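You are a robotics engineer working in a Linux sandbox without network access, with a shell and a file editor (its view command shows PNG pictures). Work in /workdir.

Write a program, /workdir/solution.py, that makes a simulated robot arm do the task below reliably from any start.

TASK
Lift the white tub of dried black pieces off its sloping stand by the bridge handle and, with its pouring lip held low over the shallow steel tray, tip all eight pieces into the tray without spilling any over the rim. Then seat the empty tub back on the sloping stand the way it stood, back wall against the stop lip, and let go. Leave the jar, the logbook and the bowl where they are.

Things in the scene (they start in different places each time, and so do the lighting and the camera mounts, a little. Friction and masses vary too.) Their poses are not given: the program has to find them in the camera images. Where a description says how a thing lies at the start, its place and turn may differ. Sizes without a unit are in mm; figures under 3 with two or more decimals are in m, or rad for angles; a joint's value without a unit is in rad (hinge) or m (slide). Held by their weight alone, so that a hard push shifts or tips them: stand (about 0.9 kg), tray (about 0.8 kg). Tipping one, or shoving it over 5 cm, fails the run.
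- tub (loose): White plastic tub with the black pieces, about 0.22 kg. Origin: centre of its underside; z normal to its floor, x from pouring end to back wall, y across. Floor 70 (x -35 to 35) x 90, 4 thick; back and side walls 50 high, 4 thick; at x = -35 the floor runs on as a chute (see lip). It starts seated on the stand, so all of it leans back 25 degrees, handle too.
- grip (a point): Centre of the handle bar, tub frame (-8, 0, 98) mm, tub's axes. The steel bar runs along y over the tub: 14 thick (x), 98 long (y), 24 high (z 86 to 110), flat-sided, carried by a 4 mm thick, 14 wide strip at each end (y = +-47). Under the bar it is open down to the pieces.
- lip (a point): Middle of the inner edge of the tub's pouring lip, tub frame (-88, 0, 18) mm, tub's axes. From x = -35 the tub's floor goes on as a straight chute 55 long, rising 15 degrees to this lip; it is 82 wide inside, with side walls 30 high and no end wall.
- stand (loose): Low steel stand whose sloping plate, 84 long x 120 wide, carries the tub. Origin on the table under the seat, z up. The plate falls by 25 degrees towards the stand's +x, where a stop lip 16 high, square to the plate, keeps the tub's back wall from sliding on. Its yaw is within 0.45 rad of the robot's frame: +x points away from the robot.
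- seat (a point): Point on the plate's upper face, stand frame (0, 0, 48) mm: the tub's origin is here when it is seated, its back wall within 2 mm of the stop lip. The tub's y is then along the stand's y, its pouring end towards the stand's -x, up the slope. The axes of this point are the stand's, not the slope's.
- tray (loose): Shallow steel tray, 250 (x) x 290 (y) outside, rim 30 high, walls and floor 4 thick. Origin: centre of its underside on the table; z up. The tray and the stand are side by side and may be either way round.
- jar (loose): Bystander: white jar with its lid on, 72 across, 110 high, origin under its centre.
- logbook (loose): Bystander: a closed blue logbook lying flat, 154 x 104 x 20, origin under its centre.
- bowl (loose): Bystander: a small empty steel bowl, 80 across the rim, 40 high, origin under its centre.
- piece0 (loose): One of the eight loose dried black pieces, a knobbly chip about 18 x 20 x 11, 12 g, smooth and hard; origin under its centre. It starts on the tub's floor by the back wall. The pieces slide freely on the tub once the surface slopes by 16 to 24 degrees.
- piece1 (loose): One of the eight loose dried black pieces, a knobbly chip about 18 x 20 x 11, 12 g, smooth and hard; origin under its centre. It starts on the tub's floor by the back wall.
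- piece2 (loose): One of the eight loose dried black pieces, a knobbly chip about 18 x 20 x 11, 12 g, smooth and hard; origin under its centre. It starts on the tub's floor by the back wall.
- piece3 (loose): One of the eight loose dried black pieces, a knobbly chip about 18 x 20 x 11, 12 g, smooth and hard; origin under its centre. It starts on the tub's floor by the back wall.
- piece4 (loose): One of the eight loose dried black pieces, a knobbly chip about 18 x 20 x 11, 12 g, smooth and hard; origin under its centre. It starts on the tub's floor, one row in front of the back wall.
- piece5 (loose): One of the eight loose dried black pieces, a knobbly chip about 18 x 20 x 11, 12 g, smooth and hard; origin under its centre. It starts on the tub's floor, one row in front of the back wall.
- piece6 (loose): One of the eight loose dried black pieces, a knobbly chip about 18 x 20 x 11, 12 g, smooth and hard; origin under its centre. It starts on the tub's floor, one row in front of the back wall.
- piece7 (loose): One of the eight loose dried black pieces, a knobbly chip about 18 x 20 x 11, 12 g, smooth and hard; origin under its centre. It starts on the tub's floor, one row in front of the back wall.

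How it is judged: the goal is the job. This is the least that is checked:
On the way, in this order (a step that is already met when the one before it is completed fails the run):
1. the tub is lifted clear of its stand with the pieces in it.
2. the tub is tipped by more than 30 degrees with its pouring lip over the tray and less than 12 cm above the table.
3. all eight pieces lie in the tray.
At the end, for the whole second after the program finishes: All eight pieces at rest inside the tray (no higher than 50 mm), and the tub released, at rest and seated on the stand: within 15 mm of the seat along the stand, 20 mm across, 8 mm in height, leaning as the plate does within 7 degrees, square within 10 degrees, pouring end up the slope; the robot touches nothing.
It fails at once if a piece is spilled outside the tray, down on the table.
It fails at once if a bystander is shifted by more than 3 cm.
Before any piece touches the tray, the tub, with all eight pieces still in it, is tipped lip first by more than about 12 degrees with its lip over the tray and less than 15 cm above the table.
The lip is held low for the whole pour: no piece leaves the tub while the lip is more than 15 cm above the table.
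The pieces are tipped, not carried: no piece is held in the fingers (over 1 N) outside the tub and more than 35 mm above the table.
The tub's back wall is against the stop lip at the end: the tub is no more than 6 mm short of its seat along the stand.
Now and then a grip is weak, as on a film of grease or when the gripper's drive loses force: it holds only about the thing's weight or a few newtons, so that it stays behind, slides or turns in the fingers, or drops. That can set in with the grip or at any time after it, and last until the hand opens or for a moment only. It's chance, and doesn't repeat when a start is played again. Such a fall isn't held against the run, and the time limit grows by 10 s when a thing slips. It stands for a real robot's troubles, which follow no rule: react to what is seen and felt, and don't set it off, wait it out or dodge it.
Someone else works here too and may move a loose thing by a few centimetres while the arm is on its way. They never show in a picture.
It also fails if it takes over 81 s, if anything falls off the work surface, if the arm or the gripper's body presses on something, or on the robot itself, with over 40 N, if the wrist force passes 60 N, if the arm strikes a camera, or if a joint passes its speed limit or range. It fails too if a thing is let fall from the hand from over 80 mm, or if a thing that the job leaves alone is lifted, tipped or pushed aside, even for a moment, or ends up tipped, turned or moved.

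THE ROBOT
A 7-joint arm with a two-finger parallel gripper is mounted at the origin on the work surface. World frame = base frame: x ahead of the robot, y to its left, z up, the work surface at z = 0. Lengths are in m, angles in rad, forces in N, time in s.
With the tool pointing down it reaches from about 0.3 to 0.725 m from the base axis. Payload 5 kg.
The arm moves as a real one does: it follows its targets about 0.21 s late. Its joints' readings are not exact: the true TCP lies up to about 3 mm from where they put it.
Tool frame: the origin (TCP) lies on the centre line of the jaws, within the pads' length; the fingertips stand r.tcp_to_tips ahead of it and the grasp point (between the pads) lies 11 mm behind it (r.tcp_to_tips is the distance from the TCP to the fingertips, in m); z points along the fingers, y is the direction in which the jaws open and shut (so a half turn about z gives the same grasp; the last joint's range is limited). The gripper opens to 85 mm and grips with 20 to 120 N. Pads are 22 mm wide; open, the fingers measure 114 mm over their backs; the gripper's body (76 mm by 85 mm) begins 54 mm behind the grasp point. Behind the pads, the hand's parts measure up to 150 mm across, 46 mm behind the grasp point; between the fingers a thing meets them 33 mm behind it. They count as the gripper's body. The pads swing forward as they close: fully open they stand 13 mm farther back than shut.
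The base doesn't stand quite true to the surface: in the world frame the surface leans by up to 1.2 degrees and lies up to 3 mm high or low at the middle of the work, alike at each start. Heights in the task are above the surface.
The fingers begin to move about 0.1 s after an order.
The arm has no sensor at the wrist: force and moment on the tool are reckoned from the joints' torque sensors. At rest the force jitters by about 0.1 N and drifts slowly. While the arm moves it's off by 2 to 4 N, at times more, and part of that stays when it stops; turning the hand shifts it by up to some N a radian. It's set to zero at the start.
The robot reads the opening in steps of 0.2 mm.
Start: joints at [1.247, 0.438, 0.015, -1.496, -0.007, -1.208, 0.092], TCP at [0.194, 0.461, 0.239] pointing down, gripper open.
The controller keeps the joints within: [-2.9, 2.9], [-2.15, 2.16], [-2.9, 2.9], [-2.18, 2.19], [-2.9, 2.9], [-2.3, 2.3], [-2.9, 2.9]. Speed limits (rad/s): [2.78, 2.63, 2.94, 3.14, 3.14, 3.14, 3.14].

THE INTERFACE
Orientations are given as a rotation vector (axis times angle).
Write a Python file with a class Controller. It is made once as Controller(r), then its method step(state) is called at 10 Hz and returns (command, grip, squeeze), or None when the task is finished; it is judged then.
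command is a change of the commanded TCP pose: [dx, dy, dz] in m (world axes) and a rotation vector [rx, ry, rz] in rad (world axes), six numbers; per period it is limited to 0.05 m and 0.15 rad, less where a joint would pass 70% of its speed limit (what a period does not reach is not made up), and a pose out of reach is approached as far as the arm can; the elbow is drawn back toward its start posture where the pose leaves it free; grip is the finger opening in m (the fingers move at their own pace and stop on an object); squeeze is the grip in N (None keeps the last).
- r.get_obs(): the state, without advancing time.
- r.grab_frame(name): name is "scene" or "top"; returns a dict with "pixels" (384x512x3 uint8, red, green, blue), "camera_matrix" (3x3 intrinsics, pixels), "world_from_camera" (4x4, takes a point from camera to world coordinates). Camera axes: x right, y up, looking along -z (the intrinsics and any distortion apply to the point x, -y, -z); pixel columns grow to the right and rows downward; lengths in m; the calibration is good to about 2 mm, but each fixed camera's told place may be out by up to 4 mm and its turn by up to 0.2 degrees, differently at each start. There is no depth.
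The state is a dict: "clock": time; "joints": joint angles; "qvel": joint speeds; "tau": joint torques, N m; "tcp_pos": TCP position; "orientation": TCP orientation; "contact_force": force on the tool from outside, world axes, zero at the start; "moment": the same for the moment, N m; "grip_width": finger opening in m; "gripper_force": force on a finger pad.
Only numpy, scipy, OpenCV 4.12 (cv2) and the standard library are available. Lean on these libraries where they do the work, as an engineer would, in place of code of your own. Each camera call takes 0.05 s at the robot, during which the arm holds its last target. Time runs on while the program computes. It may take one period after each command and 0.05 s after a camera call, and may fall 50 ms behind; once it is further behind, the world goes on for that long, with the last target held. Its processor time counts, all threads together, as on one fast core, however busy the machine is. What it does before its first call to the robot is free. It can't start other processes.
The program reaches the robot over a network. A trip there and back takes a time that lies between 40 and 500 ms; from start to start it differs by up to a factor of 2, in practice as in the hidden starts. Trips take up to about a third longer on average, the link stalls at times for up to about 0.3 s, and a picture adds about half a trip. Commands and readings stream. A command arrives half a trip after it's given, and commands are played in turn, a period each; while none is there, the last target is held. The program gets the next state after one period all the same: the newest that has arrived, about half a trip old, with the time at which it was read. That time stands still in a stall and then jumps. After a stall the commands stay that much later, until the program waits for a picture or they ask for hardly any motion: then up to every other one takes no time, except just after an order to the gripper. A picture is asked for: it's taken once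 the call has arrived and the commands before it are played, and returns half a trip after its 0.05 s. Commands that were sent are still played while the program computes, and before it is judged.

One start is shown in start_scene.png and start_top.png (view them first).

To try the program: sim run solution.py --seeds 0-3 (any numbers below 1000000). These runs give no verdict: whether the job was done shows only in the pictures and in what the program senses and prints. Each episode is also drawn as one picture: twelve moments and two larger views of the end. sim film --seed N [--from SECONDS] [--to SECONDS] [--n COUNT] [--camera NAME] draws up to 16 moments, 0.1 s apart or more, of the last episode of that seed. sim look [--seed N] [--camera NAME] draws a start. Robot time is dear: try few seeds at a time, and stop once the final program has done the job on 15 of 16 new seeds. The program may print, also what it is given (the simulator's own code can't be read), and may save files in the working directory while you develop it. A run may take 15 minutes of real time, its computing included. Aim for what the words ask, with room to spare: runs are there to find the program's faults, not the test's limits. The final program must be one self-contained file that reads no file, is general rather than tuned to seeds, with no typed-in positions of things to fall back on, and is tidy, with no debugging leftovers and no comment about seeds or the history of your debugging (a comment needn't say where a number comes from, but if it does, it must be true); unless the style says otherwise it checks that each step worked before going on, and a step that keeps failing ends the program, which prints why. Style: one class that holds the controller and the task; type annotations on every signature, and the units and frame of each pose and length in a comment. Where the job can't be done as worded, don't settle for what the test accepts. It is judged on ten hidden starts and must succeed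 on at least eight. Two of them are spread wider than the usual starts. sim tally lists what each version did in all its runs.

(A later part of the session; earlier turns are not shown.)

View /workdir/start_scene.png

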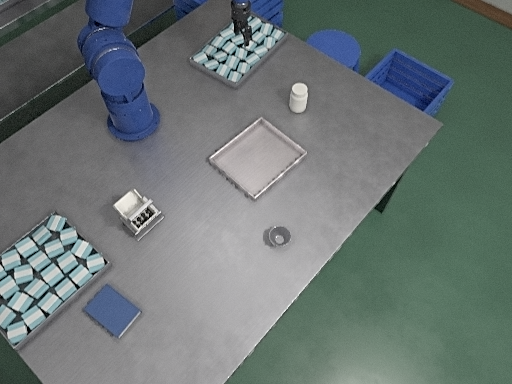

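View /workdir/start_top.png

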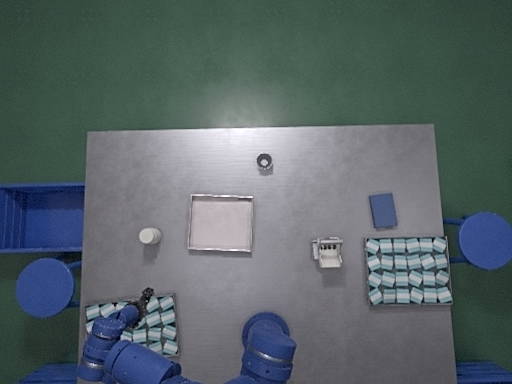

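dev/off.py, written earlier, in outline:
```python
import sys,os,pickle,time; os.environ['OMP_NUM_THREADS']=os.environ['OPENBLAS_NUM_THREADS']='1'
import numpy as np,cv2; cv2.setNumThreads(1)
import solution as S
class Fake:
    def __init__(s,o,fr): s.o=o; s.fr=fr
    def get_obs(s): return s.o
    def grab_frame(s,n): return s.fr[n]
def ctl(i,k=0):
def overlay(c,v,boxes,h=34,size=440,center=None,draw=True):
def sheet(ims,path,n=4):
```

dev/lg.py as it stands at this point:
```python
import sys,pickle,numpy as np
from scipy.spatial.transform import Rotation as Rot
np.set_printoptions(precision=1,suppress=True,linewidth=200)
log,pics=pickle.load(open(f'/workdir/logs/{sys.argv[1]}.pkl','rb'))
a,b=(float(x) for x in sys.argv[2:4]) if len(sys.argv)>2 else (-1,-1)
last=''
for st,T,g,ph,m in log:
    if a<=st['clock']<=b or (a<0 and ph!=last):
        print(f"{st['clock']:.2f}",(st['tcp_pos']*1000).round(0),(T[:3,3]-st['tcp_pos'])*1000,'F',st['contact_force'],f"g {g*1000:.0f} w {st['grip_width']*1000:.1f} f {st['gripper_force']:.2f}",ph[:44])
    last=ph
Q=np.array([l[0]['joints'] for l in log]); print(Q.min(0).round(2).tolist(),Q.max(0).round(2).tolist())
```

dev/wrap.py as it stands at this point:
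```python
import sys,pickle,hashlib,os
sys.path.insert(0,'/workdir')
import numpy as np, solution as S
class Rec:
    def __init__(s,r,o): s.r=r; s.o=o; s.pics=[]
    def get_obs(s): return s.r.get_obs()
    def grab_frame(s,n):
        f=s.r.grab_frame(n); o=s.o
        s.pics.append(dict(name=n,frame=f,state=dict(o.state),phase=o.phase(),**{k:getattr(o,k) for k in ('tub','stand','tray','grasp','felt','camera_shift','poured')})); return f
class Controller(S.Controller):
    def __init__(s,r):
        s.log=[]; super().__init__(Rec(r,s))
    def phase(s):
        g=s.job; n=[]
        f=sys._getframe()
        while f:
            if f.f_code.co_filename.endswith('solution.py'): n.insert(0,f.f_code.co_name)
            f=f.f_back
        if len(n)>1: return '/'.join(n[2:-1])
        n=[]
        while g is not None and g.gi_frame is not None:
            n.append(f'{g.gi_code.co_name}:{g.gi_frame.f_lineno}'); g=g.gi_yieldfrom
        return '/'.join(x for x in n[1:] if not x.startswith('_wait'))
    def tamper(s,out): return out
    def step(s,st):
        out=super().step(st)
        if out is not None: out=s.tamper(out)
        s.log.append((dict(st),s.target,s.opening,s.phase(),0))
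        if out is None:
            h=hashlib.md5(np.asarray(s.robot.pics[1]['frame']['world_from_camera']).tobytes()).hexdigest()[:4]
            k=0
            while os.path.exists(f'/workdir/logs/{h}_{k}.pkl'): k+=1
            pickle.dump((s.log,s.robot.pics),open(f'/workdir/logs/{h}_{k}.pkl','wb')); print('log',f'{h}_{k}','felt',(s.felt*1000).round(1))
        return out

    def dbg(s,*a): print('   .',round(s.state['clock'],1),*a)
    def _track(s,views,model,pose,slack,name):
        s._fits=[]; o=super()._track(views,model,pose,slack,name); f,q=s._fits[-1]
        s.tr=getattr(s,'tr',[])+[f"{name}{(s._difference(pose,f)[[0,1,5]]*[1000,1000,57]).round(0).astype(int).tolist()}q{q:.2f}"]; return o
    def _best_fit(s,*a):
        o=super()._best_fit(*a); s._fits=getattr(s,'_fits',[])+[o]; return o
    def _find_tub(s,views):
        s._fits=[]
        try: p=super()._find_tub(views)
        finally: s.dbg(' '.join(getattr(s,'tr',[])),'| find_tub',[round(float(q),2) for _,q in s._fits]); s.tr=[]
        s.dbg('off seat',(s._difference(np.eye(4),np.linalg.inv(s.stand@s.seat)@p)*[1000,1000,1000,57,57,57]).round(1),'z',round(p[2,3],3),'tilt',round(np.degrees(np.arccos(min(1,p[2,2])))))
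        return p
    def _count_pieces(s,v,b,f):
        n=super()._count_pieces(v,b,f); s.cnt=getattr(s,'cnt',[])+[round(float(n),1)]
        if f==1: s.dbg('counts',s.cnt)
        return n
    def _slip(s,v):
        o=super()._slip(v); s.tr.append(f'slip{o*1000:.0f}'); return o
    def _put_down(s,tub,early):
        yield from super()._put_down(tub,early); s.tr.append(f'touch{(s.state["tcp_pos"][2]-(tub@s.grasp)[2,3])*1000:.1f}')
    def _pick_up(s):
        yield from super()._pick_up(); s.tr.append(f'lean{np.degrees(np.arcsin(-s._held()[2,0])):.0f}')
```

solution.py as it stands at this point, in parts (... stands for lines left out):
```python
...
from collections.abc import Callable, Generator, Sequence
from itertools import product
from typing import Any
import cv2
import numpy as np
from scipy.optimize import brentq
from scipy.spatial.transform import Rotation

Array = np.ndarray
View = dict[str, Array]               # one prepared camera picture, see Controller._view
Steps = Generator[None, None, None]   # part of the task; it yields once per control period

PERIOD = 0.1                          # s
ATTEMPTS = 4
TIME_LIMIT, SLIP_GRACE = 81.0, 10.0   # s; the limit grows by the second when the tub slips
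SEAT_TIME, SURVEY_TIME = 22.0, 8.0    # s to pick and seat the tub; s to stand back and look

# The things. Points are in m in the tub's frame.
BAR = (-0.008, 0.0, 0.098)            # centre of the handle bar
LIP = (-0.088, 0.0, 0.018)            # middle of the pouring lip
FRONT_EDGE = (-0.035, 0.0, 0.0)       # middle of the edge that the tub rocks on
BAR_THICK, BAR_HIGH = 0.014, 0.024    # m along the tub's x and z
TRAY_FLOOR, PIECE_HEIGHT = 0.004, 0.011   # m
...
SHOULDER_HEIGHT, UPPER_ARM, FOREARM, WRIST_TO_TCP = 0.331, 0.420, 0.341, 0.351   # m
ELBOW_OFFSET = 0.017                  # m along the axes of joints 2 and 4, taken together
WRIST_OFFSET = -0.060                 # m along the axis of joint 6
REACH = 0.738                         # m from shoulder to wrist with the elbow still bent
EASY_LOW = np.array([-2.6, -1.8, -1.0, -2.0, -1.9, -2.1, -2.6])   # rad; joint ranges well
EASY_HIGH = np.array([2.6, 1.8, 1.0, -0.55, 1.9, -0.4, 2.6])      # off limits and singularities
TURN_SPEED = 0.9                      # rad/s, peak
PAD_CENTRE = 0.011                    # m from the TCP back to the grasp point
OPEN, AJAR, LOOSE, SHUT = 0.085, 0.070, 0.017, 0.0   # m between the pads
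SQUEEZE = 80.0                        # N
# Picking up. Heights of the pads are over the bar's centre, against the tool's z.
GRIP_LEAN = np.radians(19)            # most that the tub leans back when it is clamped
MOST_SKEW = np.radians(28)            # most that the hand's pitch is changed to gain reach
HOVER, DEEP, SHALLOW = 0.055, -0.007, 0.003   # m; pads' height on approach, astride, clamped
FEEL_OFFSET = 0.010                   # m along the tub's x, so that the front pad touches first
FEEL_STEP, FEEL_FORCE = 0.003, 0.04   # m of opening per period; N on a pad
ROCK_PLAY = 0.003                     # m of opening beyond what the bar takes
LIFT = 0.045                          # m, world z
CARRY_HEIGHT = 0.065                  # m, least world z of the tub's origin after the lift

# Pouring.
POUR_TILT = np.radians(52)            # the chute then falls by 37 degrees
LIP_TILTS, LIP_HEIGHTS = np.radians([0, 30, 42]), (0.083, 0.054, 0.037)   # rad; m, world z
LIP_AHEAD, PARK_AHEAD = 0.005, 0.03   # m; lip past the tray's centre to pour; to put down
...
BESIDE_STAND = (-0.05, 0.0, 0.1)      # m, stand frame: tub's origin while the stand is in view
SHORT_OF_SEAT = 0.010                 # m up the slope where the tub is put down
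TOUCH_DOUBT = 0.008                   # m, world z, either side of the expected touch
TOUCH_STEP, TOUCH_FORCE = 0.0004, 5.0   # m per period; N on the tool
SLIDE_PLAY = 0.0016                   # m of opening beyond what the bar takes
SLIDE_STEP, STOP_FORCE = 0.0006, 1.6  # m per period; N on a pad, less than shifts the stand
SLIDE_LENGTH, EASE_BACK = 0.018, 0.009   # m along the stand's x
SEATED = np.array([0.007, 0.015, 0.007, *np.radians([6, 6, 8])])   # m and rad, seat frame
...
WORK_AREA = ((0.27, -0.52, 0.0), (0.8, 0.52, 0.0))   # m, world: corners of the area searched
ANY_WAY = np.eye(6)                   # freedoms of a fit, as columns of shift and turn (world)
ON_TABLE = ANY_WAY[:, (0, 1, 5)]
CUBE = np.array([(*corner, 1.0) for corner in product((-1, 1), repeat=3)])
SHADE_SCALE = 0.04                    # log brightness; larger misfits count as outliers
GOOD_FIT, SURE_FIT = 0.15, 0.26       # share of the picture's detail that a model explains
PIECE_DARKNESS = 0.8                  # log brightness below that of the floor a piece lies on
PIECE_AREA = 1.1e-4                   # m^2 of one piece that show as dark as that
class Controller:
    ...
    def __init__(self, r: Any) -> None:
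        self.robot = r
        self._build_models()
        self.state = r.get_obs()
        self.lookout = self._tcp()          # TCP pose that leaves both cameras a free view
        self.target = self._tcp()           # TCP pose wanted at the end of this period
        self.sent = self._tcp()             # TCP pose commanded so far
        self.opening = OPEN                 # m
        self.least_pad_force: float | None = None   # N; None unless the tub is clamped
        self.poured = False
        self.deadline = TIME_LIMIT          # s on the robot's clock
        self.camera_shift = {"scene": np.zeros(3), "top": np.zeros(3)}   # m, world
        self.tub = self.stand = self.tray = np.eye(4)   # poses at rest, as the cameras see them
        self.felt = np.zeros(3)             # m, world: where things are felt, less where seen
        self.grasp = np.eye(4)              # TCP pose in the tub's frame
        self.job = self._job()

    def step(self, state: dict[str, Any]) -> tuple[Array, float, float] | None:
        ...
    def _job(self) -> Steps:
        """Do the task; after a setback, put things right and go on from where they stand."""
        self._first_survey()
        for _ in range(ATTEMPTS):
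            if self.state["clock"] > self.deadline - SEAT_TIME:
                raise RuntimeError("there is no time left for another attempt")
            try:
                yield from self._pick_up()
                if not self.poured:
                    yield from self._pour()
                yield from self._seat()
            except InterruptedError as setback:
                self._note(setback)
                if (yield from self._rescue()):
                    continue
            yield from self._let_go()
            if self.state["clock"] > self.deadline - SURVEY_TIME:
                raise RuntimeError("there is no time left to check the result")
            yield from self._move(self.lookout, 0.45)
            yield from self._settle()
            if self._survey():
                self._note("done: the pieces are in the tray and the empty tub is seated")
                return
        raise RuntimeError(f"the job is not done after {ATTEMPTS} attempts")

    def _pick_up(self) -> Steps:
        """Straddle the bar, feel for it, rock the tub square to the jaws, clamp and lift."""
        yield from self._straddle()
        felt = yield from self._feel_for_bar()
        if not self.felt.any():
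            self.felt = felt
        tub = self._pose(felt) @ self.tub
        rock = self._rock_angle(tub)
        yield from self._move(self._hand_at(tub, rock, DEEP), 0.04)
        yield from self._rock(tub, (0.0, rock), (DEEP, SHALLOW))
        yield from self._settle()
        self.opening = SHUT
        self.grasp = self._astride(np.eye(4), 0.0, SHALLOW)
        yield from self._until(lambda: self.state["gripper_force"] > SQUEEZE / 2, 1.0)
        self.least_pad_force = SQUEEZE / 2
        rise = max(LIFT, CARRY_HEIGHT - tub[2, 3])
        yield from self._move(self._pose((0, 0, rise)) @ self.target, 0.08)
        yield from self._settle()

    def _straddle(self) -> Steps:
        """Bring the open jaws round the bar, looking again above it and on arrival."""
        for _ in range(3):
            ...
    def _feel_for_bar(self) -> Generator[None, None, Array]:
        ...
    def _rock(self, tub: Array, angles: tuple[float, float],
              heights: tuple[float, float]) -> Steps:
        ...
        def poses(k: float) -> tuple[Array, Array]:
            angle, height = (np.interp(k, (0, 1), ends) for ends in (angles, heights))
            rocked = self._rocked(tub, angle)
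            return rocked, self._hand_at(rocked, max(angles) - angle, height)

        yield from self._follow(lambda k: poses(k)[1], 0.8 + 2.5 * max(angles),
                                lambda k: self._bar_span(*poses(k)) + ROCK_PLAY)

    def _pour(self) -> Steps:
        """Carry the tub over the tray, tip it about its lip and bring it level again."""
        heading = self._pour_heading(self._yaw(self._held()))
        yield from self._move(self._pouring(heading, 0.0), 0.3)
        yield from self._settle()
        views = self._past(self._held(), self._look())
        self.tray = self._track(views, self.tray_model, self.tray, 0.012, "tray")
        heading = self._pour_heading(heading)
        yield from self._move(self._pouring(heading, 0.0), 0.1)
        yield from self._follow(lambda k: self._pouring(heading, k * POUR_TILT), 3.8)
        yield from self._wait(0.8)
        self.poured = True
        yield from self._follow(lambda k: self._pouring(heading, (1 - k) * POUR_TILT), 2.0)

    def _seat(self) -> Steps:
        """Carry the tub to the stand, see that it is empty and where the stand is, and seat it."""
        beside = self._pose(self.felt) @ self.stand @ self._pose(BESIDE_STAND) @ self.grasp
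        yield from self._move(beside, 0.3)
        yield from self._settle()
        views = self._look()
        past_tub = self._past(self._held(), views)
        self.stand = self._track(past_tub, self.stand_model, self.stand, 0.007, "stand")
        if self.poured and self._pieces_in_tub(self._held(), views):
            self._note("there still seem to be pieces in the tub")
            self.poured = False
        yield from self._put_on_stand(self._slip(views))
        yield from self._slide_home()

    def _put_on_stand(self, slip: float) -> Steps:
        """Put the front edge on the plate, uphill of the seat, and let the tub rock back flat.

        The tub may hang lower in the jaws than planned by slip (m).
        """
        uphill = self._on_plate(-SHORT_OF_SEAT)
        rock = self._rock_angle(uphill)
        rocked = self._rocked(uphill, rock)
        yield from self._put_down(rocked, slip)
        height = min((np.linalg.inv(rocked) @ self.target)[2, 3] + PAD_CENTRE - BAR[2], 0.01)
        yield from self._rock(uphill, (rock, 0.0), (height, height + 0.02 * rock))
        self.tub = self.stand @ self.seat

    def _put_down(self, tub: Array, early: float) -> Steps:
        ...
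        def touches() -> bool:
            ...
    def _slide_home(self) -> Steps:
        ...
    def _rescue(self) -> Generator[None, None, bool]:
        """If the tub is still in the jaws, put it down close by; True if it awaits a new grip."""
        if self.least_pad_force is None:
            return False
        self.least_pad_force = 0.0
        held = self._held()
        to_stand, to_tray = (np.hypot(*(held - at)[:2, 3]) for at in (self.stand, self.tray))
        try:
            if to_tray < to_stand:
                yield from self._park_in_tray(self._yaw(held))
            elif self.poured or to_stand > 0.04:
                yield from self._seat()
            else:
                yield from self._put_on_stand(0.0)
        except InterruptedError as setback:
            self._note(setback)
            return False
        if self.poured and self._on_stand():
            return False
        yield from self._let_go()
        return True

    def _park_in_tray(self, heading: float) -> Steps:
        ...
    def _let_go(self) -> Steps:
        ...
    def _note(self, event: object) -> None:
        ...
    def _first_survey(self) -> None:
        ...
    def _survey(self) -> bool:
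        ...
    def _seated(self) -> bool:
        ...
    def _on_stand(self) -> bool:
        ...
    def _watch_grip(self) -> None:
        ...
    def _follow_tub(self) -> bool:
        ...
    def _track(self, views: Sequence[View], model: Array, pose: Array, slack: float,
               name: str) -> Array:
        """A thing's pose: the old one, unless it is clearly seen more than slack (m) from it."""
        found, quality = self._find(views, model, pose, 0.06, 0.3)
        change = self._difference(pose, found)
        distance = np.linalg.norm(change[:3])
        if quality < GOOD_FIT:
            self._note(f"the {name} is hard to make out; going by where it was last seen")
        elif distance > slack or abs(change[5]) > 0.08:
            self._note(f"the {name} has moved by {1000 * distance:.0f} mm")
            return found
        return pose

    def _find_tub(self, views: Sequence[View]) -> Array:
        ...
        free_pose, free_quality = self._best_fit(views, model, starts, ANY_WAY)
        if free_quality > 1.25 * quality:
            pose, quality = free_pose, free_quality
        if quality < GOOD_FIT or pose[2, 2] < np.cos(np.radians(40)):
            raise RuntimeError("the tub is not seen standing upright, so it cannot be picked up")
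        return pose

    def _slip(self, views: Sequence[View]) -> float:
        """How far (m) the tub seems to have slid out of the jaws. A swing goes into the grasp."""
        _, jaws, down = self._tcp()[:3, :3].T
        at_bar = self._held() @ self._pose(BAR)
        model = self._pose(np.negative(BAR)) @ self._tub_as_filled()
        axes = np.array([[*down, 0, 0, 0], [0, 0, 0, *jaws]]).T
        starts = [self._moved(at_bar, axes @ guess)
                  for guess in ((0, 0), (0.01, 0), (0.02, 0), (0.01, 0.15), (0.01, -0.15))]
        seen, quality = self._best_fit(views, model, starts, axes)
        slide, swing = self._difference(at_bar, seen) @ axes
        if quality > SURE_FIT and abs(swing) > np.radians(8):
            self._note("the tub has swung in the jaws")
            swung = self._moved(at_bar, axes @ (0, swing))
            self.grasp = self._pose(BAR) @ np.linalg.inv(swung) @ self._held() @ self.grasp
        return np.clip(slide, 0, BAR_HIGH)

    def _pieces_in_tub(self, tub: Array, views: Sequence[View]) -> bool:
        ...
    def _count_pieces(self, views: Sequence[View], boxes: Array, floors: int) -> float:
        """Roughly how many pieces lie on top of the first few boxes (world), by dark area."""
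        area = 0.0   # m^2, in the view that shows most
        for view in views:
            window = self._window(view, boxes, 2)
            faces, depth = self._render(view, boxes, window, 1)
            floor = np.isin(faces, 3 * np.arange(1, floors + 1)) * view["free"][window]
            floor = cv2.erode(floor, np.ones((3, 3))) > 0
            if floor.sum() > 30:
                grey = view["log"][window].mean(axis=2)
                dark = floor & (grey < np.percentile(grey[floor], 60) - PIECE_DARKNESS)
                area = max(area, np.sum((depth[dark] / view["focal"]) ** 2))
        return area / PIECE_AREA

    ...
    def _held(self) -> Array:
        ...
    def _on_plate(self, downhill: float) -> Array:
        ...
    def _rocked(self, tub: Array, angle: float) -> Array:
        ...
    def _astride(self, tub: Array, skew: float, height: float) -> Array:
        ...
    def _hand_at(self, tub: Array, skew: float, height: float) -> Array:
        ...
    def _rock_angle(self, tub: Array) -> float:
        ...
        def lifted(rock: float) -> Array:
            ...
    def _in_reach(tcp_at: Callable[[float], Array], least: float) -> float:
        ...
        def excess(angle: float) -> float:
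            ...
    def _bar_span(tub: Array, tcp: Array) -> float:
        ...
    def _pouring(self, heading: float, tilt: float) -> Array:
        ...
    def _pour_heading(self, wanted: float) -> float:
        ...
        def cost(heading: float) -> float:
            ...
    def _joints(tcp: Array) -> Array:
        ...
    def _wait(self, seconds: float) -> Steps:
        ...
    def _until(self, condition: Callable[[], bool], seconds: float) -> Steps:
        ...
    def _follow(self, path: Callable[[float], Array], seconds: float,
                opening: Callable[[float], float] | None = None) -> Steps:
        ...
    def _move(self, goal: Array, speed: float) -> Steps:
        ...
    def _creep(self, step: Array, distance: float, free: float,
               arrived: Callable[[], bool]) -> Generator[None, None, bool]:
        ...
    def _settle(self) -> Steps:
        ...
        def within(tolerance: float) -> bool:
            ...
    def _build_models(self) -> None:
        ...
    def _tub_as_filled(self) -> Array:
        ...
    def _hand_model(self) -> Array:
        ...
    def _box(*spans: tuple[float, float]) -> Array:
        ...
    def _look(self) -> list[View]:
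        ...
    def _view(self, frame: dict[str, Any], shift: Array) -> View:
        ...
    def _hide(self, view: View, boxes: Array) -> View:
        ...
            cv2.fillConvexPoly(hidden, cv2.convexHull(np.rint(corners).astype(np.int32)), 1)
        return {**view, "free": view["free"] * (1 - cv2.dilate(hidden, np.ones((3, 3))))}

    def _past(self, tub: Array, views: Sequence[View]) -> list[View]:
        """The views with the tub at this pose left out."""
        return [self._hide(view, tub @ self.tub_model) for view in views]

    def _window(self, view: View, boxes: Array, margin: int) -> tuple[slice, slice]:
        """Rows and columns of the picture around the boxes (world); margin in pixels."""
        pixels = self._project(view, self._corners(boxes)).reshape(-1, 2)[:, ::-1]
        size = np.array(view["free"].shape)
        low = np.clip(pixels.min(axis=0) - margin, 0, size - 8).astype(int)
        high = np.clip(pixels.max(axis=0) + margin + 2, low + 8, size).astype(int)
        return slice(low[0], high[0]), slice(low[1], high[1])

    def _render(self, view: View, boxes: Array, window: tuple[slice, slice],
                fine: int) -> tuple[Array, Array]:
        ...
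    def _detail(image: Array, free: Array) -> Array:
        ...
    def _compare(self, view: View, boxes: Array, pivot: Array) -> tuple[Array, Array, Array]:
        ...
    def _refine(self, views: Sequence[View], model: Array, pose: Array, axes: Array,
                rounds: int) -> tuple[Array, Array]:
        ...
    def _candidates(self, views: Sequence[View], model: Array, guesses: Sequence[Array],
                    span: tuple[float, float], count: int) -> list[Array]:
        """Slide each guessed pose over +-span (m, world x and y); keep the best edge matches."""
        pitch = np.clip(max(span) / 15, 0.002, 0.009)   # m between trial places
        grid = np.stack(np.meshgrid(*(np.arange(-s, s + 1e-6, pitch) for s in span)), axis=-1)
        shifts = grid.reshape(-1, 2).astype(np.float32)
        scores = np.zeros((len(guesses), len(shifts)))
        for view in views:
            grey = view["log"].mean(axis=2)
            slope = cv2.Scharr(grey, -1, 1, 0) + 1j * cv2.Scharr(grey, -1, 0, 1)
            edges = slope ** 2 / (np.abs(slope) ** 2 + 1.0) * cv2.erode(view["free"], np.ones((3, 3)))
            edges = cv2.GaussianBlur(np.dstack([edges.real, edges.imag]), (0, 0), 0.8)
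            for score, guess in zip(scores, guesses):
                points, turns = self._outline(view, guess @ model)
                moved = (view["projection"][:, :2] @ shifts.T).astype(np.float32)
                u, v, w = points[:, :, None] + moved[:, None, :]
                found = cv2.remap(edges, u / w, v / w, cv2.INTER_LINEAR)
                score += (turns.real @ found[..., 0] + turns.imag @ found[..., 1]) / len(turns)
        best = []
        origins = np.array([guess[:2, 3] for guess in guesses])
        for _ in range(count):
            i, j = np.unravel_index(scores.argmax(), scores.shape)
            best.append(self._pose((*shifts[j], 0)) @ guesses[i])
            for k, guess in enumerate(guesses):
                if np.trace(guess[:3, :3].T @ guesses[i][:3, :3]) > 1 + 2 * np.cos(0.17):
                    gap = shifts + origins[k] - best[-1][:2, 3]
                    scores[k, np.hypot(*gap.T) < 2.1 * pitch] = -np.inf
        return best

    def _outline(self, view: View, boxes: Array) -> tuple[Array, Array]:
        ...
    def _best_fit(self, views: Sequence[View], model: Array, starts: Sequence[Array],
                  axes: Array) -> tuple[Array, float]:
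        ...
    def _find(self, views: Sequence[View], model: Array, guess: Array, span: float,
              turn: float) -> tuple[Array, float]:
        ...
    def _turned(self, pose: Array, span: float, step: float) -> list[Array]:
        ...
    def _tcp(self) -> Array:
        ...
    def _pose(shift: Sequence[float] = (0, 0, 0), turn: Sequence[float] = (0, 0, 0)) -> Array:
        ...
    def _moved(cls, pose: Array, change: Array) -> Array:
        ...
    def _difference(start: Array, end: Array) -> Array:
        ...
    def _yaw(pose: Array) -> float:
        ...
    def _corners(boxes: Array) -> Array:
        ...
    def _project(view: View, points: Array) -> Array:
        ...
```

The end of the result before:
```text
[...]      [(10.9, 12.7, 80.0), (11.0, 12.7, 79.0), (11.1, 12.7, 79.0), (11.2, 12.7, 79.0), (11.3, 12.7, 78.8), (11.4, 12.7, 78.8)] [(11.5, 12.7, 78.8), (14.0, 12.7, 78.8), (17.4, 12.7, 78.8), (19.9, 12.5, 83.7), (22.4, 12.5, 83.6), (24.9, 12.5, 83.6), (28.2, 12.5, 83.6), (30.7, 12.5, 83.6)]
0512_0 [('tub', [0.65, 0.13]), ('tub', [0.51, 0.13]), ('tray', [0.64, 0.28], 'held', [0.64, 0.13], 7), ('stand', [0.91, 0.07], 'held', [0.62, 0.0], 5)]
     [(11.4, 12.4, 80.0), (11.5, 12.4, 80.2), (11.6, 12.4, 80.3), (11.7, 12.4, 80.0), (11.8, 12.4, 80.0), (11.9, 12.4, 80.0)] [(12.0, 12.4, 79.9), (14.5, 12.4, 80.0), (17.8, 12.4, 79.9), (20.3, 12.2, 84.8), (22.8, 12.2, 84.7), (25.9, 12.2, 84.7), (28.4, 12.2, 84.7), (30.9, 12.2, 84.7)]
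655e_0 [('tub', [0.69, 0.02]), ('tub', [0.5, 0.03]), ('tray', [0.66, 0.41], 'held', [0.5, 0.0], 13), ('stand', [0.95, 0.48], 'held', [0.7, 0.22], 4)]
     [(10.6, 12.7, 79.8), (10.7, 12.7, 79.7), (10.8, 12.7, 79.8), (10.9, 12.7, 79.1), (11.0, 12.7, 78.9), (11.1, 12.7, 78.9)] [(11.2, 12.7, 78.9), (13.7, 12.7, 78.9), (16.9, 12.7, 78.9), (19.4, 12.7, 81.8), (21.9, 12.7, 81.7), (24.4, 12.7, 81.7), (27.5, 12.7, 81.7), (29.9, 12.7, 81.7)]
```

```bash
cd /workdir && cat > dev/t12.py <<'E'
from off import *
ims=[]
for i in range(12):
    c=ctl(i); v=c._look()[1]
    xs=np.arange(0.85,0.15,-0.0025); ys=np.arange(0.7,-0.7,-0.0025)
    P=np.dstack([*np.meshgrid(xs,ys,indexing='ij'),np.full((len(xs),len(ys)),0.03)])
    uv=c._project(v,P).astype(np.float32)
    im=cv2.remap((np.exp(v['log'])-20)[:,:,::-1].astype(np.float32),uv[...,0],uv[...,1],cv2.INTER_LINEAR)
    ims.append(np.clip(im*200/np.percentile(im,95),0,255).astype(np.uint8))
sheet(ims,'/workdir/pics/t12.png',3)
E
cd dev && python t12.py
```

View /workdir/pics/t12.png

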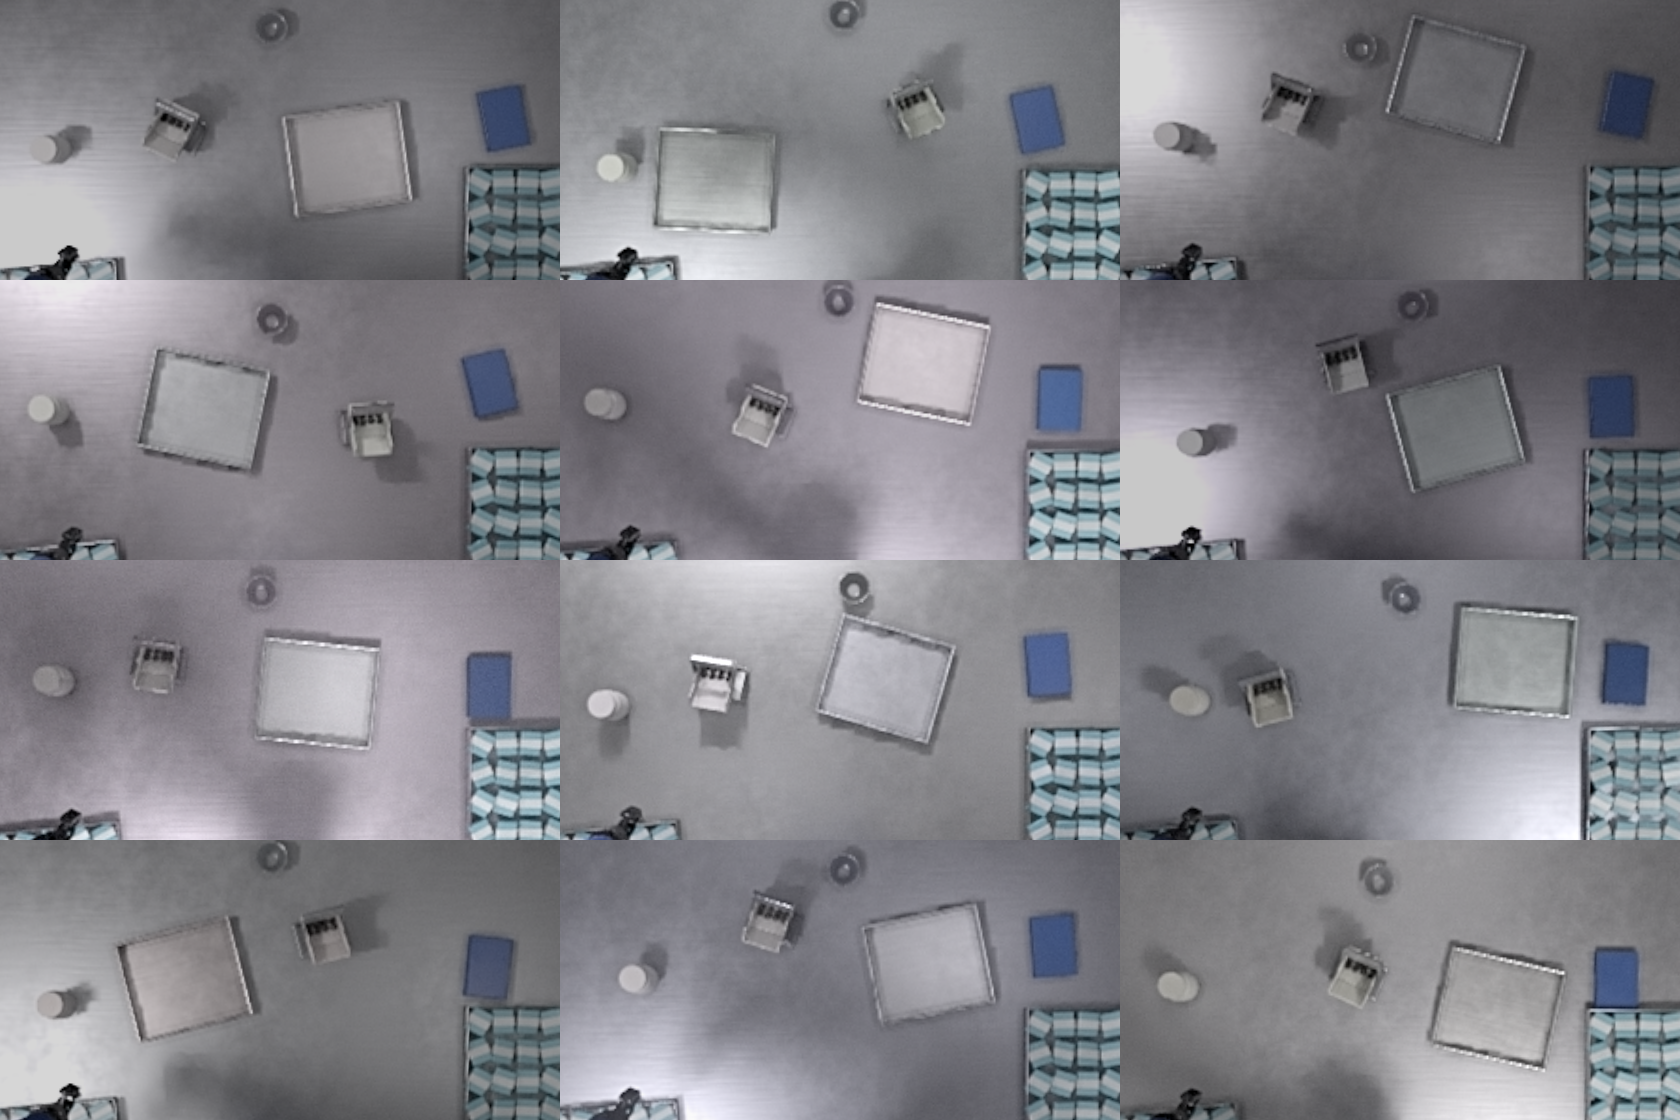

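```bash
cd /workdir && cp solution.py dev/old2.py && python - <<'E'
s=open('solution.py').read()
def rep(a,b):
    global s
    assert s.count(a)==1,(s.count(a),a)
    s=s.replace(a,b)
rep('''TIME_LIMIT, SLIP_GRACE = 81.0, 10.0   # s; the limit grows by the second when the tub slips
''','''TIME_LIMIT, SLIP_GRACE = 81.0, 10.0   # s; s added to the limit when the tub slips
''')
rep('''                if not self.poured:
                    yield from self._pour()
                yield from self._seat()
''','''                yield from self._empty()
                yield from self._put_on_stand()
                yield from self._slide_home()
''')
rep('''        yield from self._move(self._pose((0, 0, rise)) @ self.target, 0.08)
        yield from self._settle()
''','''        yield from self._move(self._pose((0, 0, rise)) @ self.target, 0.08)
        yield from self._settle()
        self._see_hold(self._look())
        if self.slip > MOST_SLIP and self._on_stand():
            raise InterruptedError("the tub is sliding out of the jaws")
''')
rep('''    def _pour(self) -> Steps:
''','''    def _empty(self) -> Steps:
        """Pour, twice if pieces stay in the tub, and bring the tub back beside its stand."""
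        for _ in range(2):
            if not self.poured:
                yield from self._pour()
            yield from self._carry_back()
            if self.poured:
                return

    def _pour(self) -> Steps:
''')
rep('''    def _seat(self) -> Steps:
        """Carry the tub to the stand, see that it is empty and where the stand is, and seat it."""
''','''    def _carry_back(self) -> Steps:
        """Hold the tub beside the stand; see where that is, how the tub hangs and what is in it."""
''')
rep('''        self.stand = self._track(past_tub, self.stand_model, self.stand, 0.007, "stand")
        if self.poured''','''        self.stand = self._track(past_tub, self.stand_model, self.stand, 0.009, "stand")
        self._see_hold(views)
        if self.poured''')
rep('''            self.poured = False
        yield from self._put_on_stand(self._slip(views))
        yield from self._slide_home()

    def _put_on_stand(self, slip: float) -> Steps:
        """Put the front edge on the plate, uphill of the seat, and let the tub rock back flat.

        The tub may hang lower in the jaws than planned by slip (m).
        """
''','''            self.poured = False

    def _put_on_stand(self) -> Steps:
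        """Put the front edge on the plate, uphill of the seat, and let the tub rock back flat."""
''')
rep("yield from self._put_down(rocked, slip)","yield from self._put_down(rocked, self.slip)")
rep('''                yield from self._seat()
            else:
                yield from self._put_on_stand(0.0)
''','''                yield from self._carry_back()
                yield from self._put_on_stand()
                yield from self._slide_home()
            else:
                yield from self._put_on_stand()
''')
rep('''        self.job = self._job()
''','''        self.slip = 0.0                     # m along the tool's z that the bar seems to have slid
        self.job = self._job()
''')
rep('''        self.grasp = self._astride(np.eye(4), 0.0, SHALLOW)
''','''        self.grasp, self.slip = self._astride(np.eye(4), 0.0, SHALLOW), 0.0
''')
rep('''LIFT = 0.045 ''','''MOST_SLIP = 0.012                     # m along the tool's z that the bar may slide in the lift
LIFT = 0.045 ''')
rep('''        found, quality = self._find(views, model, pose, 0.06, 0.3)
''','''        found, quality = self._find(self._showing(views, pose @ model), model, pose, 0.06, 0.3)
''')
rep('''    def _slip(self, views: Sequence[View]) -> float:
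        """How far (m) the tub seems to have slid out of the jaws. A swing goes into the grasp."""
''','''    def _see_hold(self, views: Sequence[View]) -> None:
        """Note how far the tub has slid out of the jaws, and take a swing into the grasp."""
''')
rep("self._best_fit(views, model, starts, axes)\n        slide","self._best_fit(self._showing(views, at_bar @ model), model, starts, axes)\n        slide")
rep("        return np.clip(slide, 0, BAR_HIGH)\n","        self.slip = np.clip(slide, 0, BAR_HIGH) if quality > GOOD_FIT else 0.0\n")
rep('''        for view in views:
            window = self._window(view, boxes, 2)
            faces, depth''','''        for view in self._showing(views, boxes):
            window = self._window(view, boxes, 2)
            faces, depth''')
rep('''    def _window(self, view''','''    def _showing(self, views: Sequence[View], boxes: Array) -> list[View]:
        """The views that show nearly as much of the boxes (world) as the best of them does."""
        def share(view: View) -> float:
            window = self._window(view, boxes, 0)
            covered = self._render(view, boxes, window, 1)[0] > 0
            return view["free"][window][covered].sum() / max(covered.sum(), 1)

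        shares = [share(view) for view in views]
        return [view for view, part in zip(views, shares) if part >= 0.75 * max(shares)]

    def _window(self, view''')
open('solution.py','w').write(s)
w=open('dev/wrap.py').read()
w=w.replace('''    def _slip(s,v):
        o=super()._slip(v); s.tr.append(f'slip{o*1000:.0f}'); return o''','''    def _see_hold(s,v):
        s._fits=[]; super()._see_hold(v); s.tr.append(f'slip{s.slip*1000:.0f}q{s._fits[-1][1]:.2f}')''')
open('dev/wrap.py','w').write(w)
E
cat > dev/t13.py <<'E'
from off import *
class C(S.Controller):
    def _best_fit(s,*a):
        s.last=super()._best_fit(*a); return s.last
for n in ['d086_0','be92_0','b284_0','7c2b_0','b20f_0','0512_0','655e_0']:
    L=looks(n); out=[]
    def tr(c,v,m,p):
        c._track(v,m,p,1,'x'); f,q=c.last; return f"{(c._difference(p,f)[[0,1,5]]*[1000,1000,57]).round().astype(int).tolist()}q{q:.2f}"
    def hold(c,v):
        c._see_hold(v); f,q=c.last; d=c._difference(c._held()@c._pose(S.BAR),f); t=c._tcp()
        return f"slip {d[:3]@t[:3,2]*1000:.0f} sw {d[3:]@t[:3,1]*57:.0f} q{q:.2f}"
    for ph,c in L[1:]:
        c.__class__=C; v=c._look()
        if 'straddle' in ph: out.append('tub'+tr(c,v,c.loaded_stand_model,c.stand))
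        if ph=='_pour': out+=['tray'+tr(c,c._past(c._held(),v),c.tray_model,c.tray),hold(c,v)]
        if ph=='_seat': out+=['stand'+tr(c,c._past(c._held(),v),c.stand_model,c.stand),hold(c,v),f'{c._count_pieces(v,c._held()@c.tub_model,2):.1f}']
    print(n,' | '.join(out))
E
cd dev && python t13.py
```

```text
d086_0 tub[1, 1, 1]q0.32 | tub[1, 1, 1]q0.28 | tray[1, -3, 0]q0.39 | slip 7 sw 0 q0.43 | stand[4, 3, 1]q0.18 | slip 3 sw 1 q0.30 | 0.0
be92_0 tub[0, -1, 1]q0.39 | tub[0, 0, 1]q0.30 | tray[1, -3, 0]q0.44 | slip 7 sw -0 q0.39 | stand[-2, -8, 0]q0.51 | slip 2 sw 0 q0.43 | 0.0
b284_0 tub[0, 0, 1]q0.53 | tub[0, 0, 0]q0.55 | tray[16, 13, 0]q0.34 | slip 18 sw -2 q0.35 | stand[-3, -1, -1]q0.27 | slip 4 sw -1 q0.54 | 0.0
7c2b_0 tub[0, 0, 0]q0.40 | tub[1, 1, 0]q0.35 | tray[-16, -12, 0]q0.50 | slip 1 sw 1 q0.44 | stand[-2, -1, 1]q0.34 | slip -2 sw -3 q0.37 | 0.0
b20f_0 tub[0, 0, 1]q0.25 | tub[1, 1, 1]q0.29 | tray[14, -10, 0]q0.44 | slip 0 sw -0 q0.26 | stand[-2, 0, -1]q0.34 | slip 3 sw -2 q0.35 | 0.0
0512_0 tub[0, 0, 0]q0.42 | tub[0, 1, 0]q0.39 | tray[-10, 38, 0]q0.43 | slip 7 sw 3 q0.29 | stand[-2, 2, 0]q0.60 | slip 5 sw -1 q0.45 | 0.0
655e_0 tub[1, 3, 1]q0.28 | tub[0, 3, 1]q0.30 | tray[-3, -1, 0]q0.39 | slip 13 sw -2 q0.47 | stand[-5, -6, 0]q0.25 | slip 3 sw 2 q0.49 | 0.0
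```

```bash
cd /workdir && cat > dev/emu.py <<'E'
# Development only: imitates a slippery or weak grip by slackening the jaws / faking the pad force.
import sys,hashlib,json
sys.path[:0]=['/workdir','/workdir/dev']
import numpy as np, solution as S, wrap
class Controller(wrap.Controller):
    t0=None; n=0
    def __init__(s,r):
        super().__init__(r); s.plan=json.load(open('/workdir/dev/emu.json')); s.mode=None
    def step(s,st):
        if s.mode is None and s.robot.pics:
            h=hashlib.md5(np.asarray(s.robot.pics[1]['frame']['world_from_camera']).tobytes()).hexdigest()[:4]
            s.mode=s.plan[h]; print('emulating',s.mode)
        if s.t0 is not None and s.least_pad_force is not None and not s.over:
            s.t0+=1; st=dict(st)
            if s.mode['kind']=='weak': st['gripper_force']=6.0
            elif s.t0<s.mode['len']+12:
                st['gripper_force']=80.0
        elif s.t0 is not None: s.over=True
        return super().step(st)
    over=False
    def tamper(s,out):
        m=s.mode; ph=s.phase()
        if m and s.t0 is None and s.least_pad_force is not None and all(p in ph for p in m['in']) and (not m.get('tilt') or s.target[2,2]>-0.999 and np.degrees(np.arcsin(s._held()[2,0]))>m['tilt']):
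            s.n+=1
            if s.n>m['after']: s.t0=0; s.dbg('EMULATED',ph)
        if s.t0 is not None and not s.over and m['kind']=='slack' and s.t0<m['len']: return out[0],0.0155,out[2]
        return out
E
cat > dev/emu.json <<'E'
{"a661":{"kind":"slack","in":["_pick_up"],"after":0,"len":12},
 "a861":{"kind":"slack","in":["_pour"],"after":9,"len":5},
 "0a53":{"kind":"slack","in":["_carry_back"],"after":12,"len":5}}
E
sim run dev/emu.py --seeds 0,10,11 2>&1 | tail -60
```

```text
seed 0: ran (60.31 s, 4.61 s of it while the program computed)
  peaks (forces smoothed over 0.04 s; joint_speed as a share of its limit): {'wrist_N': 14.76, 'joint_speed': 0.37}
  printed:
    emulating {'kind': 'slack', 'in': ['_pour'], 'after': 9, 'len': 5}
       . 13.1 EMULATED _empty:225/_pour:233/_move:615/_follow:608
    13.9 s: the tub has slipped out of the jaws.
       . 17.4 tub[-2, -5, 1]q0.47 tub[-2, -4, 2]q0.45 slip0q0.37 lean19 | find_tub [0.15, 0.34, 0.36]
       . 17.4 off seat [  74.9 -151.9  -15.8    0.5  -24.9   -2.1] z 0.002 tilt 0
    17.4 s: the tub is not empty.
       . 57.3 tray[-11, -1, 0]q0.40 stand[-3, -1, 1]q0.42 tub[0, -1, -2]q0.37 tub[1, -1, -2]q0.39 slip1q0.44 lean-0 tray[-1, 0, 0]q0.34 stand[-2, -2, 0]q0.42 slip1q0.39 touch4.4 | find_tub [0.38, 0.18, 0.39]
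       . 57.3 off seat [-0.2  0.8 -0.1  0.3 -0.  -0.6] z 0.048 tilt 25
       . 57.3 counts [6.8, 0.0, 0.0, 8.5]
    57.3 s: done: the pieces are in the tray and the empty tub is seated.
    log a861_0 felt [ 0.1 -0.1 -0. ]
seed 10: ran (61.05 s, 6.74 s of it while the program computed)
  peaks (forces smoothed over 0.04 s; joint_speed as a share of its limit): {'wrist_N': 7.31, 'joint_speed': 0.31}
  printed:
    emulating {'kind': 'slack', 'in': ['_pick_up'], 'after': 0, 'len': 12}
       . 10.9 EMULATED _pick_up:57/_pick_up:167/_move:615/_follow:608
    12.1 s: the tub is sliding out of the jaws.
    12.9 s: the tub has slipped out of the jaws.
       . 16.0 tub[0, -1, -1]q0.41 tub[1, -2, -3]q0.43 slip24q0.20 | find_tub [0.15, 0.14, 0.2]
       . 16.0 off seat [ 42.9 -32.3  -9.7  -0.4   1.    0.8] z 0.021 tilt 26
    16.0 s: the stand has moved by 5 mm.
    16.0 s: the tub is not seated.
    20.4 s: the tub is hard to make out; going by where it was last seen.
    22.3 s: the tub has moved by 2 mm.
    29.5 s: the bar was not felt between the jaws.
       . 33.5 tray[-1, 6, 0]q0.45 stand[-3, -4, 2]q0.48 tub[6, -6, -9]q0.14 tub[2, -1, 9]q0.19 tub[1, 0, 2]q0.15 tub[0, 0, 1]q0.19 | find_tub [0.14, 0.26, 0.29]
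       . 33.5 off seat [  5.5 -12.5 -48.2   0.3 -24.9  -1.1] z 0.002 tilt 0
    33.5 s: the stand has moved by 6 mm.
    33.5 s: the tub is not seated.
    42.1 s: the bar was not felt between the jaws.
       . 45.8 tray[-1, 6, 0]q0.45 stand[-3, 5, -1]q0.30 tub[0, 0, -1]q0.36 tub[0, 0, -1]q0.33 | find_tub [0.14, 0.23, 0.28]
       . 45.8 off seat [ -0.1 -16.  -50.8  -0.2 -24.9   0.9] z 0.002 tilt 0
    45.8 s: the tub is not seated.
    54.4 s: the bar was not felt between the jaws.
       . 58.1 tray[-1, 6, 0]q0.45 stand[0, 0, 0]q0.27 tub[-1, 0, 1]q0.33 tub[-2, 1, 2]q0.30 | find_tub [0.14, 0.11, 0.19]
       . 58.1 off seat [ 38.  -39.3  -7.8  -3.3 -34.2   1.6] z 0.025 tilt 10
    58.1 s: the stand has moved by 7 mm.
    58.1 s: the tub is not seated.
    Giving up: the job is not done after 4 attempts.
    log a661_4 felt [-3.4  1.1  0.3]
seed 11: ran (30.47 s, 3.41 s of it while the program computed)
  peaks (forces smoothed over 0.04 s; joint_speed as a share of its limit): {'wrist_N': 6.46, 'joint_speed': 0.35}
  printed:
    emulating {'kind': 'slack', 'in': ['_carry_back'], 'after': 12, 'len': 5}
       . 24.1 EMULATED _empty:226/_carry_back:247/_move:615/_follow:608
    24.9 s: the tub has slipped out of the jaws.
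       . 27.7 tub[-1, 3, 1]q0.25 tub[-1, 3, 1]q0.29 slip0q0.42 lean19 tray[4, 11, 0]q0.23 | find_tub [0.22, 0.2, 0.19]
       . 27.7 off seat [ 3.2  8.4  1.5  0.7  0.  -1.5] z 0.048 tilt 25
       . 27.7 counts [0.0, 15.0]
    27.7 s: done: the pieces are in the tray and the empty tub is seated.
    log 0a53_0 felt [ 2.8 -1.2 -1. ]
seed 0 drawn, picture: /workdir/pics/film_31_0.png
seed 10 drawn, picture: /workdir/pics/film_31_10.png
seed 11 drawn, picture: /workdir/pics/film_31_11.png
3 run
```

```bash
cd /workdir && sim film --seed 10 --from 10.6 --to 13.6 --n 12 --camera scene; python dev/lg.py a661_4 10.4 13.5
```

View /workdir/pics/film_31_10.png

```text
picture: /workdir/pics/part_1_10.png
10.43 [656. 169. 146.] [-3.9  2.3  3.1] F [-0.6  0.7 -1.4] g 17 w 19.0 f 0.46 _pick_up:57/_pick_up:160/_rock:218/_follow:6
10.53 [655. 169. 148.] [-2.5  2.   1.8] F [ 0.  -0.5 -1.8] g 17 w 18.0 f 0.46 _pick_up:57/_pick_up:161/_settle:643/_until:
10.63 [654. 170. 149.] [-1.4  0.9  0.7] F [ 0.4 -0.9 -1.1] g 0 w 17.2 f 0.53 _pick_up:57/_pick_up:164/_until:596
10.73 [653. 171. 150.] [-0.6 -0.1 -0.1] F [ 0.5 -0.7 -0.8] g 0 w 17.0 f 0.51 _pick_up:57/_pick_up:164/_until:596
10.83 [653. 171. 150.] [-0.2 -0.3 -0.3] F [ 0.4 -1.5  0.7] g 0 w 17.0 f 0.52 _pick_up:57/_pick_up:164/_until:596
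10.93 [653. 171. 150.] [-0.4 -0.2  0.7] F [ 1.6 -0.9  7.8] g 0 w 12.7 f 80.20 _pick_up:57/_pick_up:167/_move:615/_follow:6
11.03 [653. 171. 150.] [-0.4 -0.2  4.5] F [-0.8 -1.   0.7] g 0 w 12.7 f 80.00 _pick_up:57/_pick_up:167/_move:615/_follow:6
11.13 [653. 171. 150.] [-0.2 -0.1 10.6] F [ 1.3 -0.6  6.4] g 0 w 12.7 f 80.00 _pick_up:57/_pick_up:167/_move:615/_follow:6
11.23 [653. 171. 150.] [-0.1 -0.4 18. ] F [ 0.1 -1.8  0. ] g 0 w 15.5 f 80.00 _pick_up:57/_pick_up:167/_move:615/_follow:6
11.33 [653. 171. 150.] [-0.1 -0.4 25.6] F [-0.  -1.1 -0.7] g 0 w 15.5 f 80.00 _pick_up:57/_pick_up:167/_move:615/_follow:6
11.43 [652. 171. 152.] [ 0.4  0.1 30.7] F [ 0.2 -0.9 -0.5] g 0 w 15.5 f 80.00 _pick_up:57/_pick_up:167/_move:615/_follow:6
11.53 [652. 169. 159.] [ 0.4  1.6 30. ] F [ 0.4  0.4 -2.3] g 0 w 15.5 f 80.00 _pick_up:57/_pick_up:167/_move:615/_follow:6
11.63 [653. 169. 167.] [-0.5  2.1 25.8] F [-0.6 -0.1  0.5] g 0 w 15.5 f 80.00 _pick_up:57/_pick_up:167/_move:615/_follow:6
11.73 [653. 171. 175.] [-0.5  0.4 19.5] F [-0.  -1.2 -1.2] g 0 w 15.5 f 80.00 _pick_up:57/_pick_up:167/_move:615/_follow:6
11.82 [653. 172. 181.] [-0.2 -1.  13.2] F [-1.2 -0.2 -0. ] g 0 w 15.5 f 80.00 _pick_up:57/_pick_up:168/_settle:643/_until:
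11.93 [653. 172. 188.] [-0.3 -1.1  6.9] F [-0.8  0.3 -1.1] g 0 w 15.5 f 80.00 _pick_up:57/_pick_up:168/_settle:643/_until:
12.03 [653. 172. 192.] [-0.4 -0.8  2.8] F [ 0.2  0.5 -0.1] g 0 w 15.5 f 80.00 _pick_up:57/_pick_up:168/_settle:643/_until:
12.13 [653. 172. 194.] [-1.3 -0.4  0.9] F [-0.1  0.3  0.5] g 0 w 15.5 f 80.00 _rescue:319/_put_on_stand:262/_put_down:55/_
12.68 [652. 172. 195.] [-3.5  0.2 -0.5] F [-0.4 -1.   0.3] g 0 w 15.5 f 80.00 _rescue:319/_put_on_stand:262/_put_down:55/_
12.78 [652. 172. 195.] [-6.   1.  -0.5] F [-0.2 -1.1  0.4] g 0 w 15.5 f 80.00 _rescue:319/_put_on_stand:262/_put_down:55/_
12.88 [652. 172. 195.] [-5.6  0.9  2.1] F [-1.  -1.5  0.7] g 0 w 4.6 f 80.00 _let_go:343/_move:615/_follow:608
12.98 [652. 172. 196.] [-4.6  0.6  9.3] F [-0.6 -1.1  0.6] g 0 w 0.0 f 0.00 _let_go:343/_move:615/_follow:608
13.08 [651. 172. 196.] [-3.2  0.1 19.4] F [-0.7  0.7 -0.2] g 0 w 0.0 f 0.00 _let_go:343/_move:615/_follow:608
13.18 [650. 173. 198.] [-1.4 -1.2 30.5] F [-0.6 -0.6  0.9] g 0 w 0.0 f 0.00 _let_go:343/_move:615/_follow:608
13.28 [648. 174. 199.] [ 0.9 -1.7 39.5] F [-1.  -0.7 -0.7] g 0 w 0.0 f 0.00 _let_go:343/_move:615/_follow:608
13.38 [648. 174. 205.] [ 1.8 -1.8 41.5] F [-0.9  0.1 -1.1] g 0 w 0.0 f 0.00 _let_go:343/_move:615/_follow:608
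13.48 [649. 174. 215.] [ 1.4 -1.9 34.4] F [-0.1  0.3  0.6] g 0 w 0.0 f 0.00 _let_go:343/_move:615/_follow:608
[0.12, 0.39, -0.02, -1.58, -0.34, -1.68, -1.11] [1.25, 1.14, 0.38, -0.56, 0.02, -1.1, 0.14]
```

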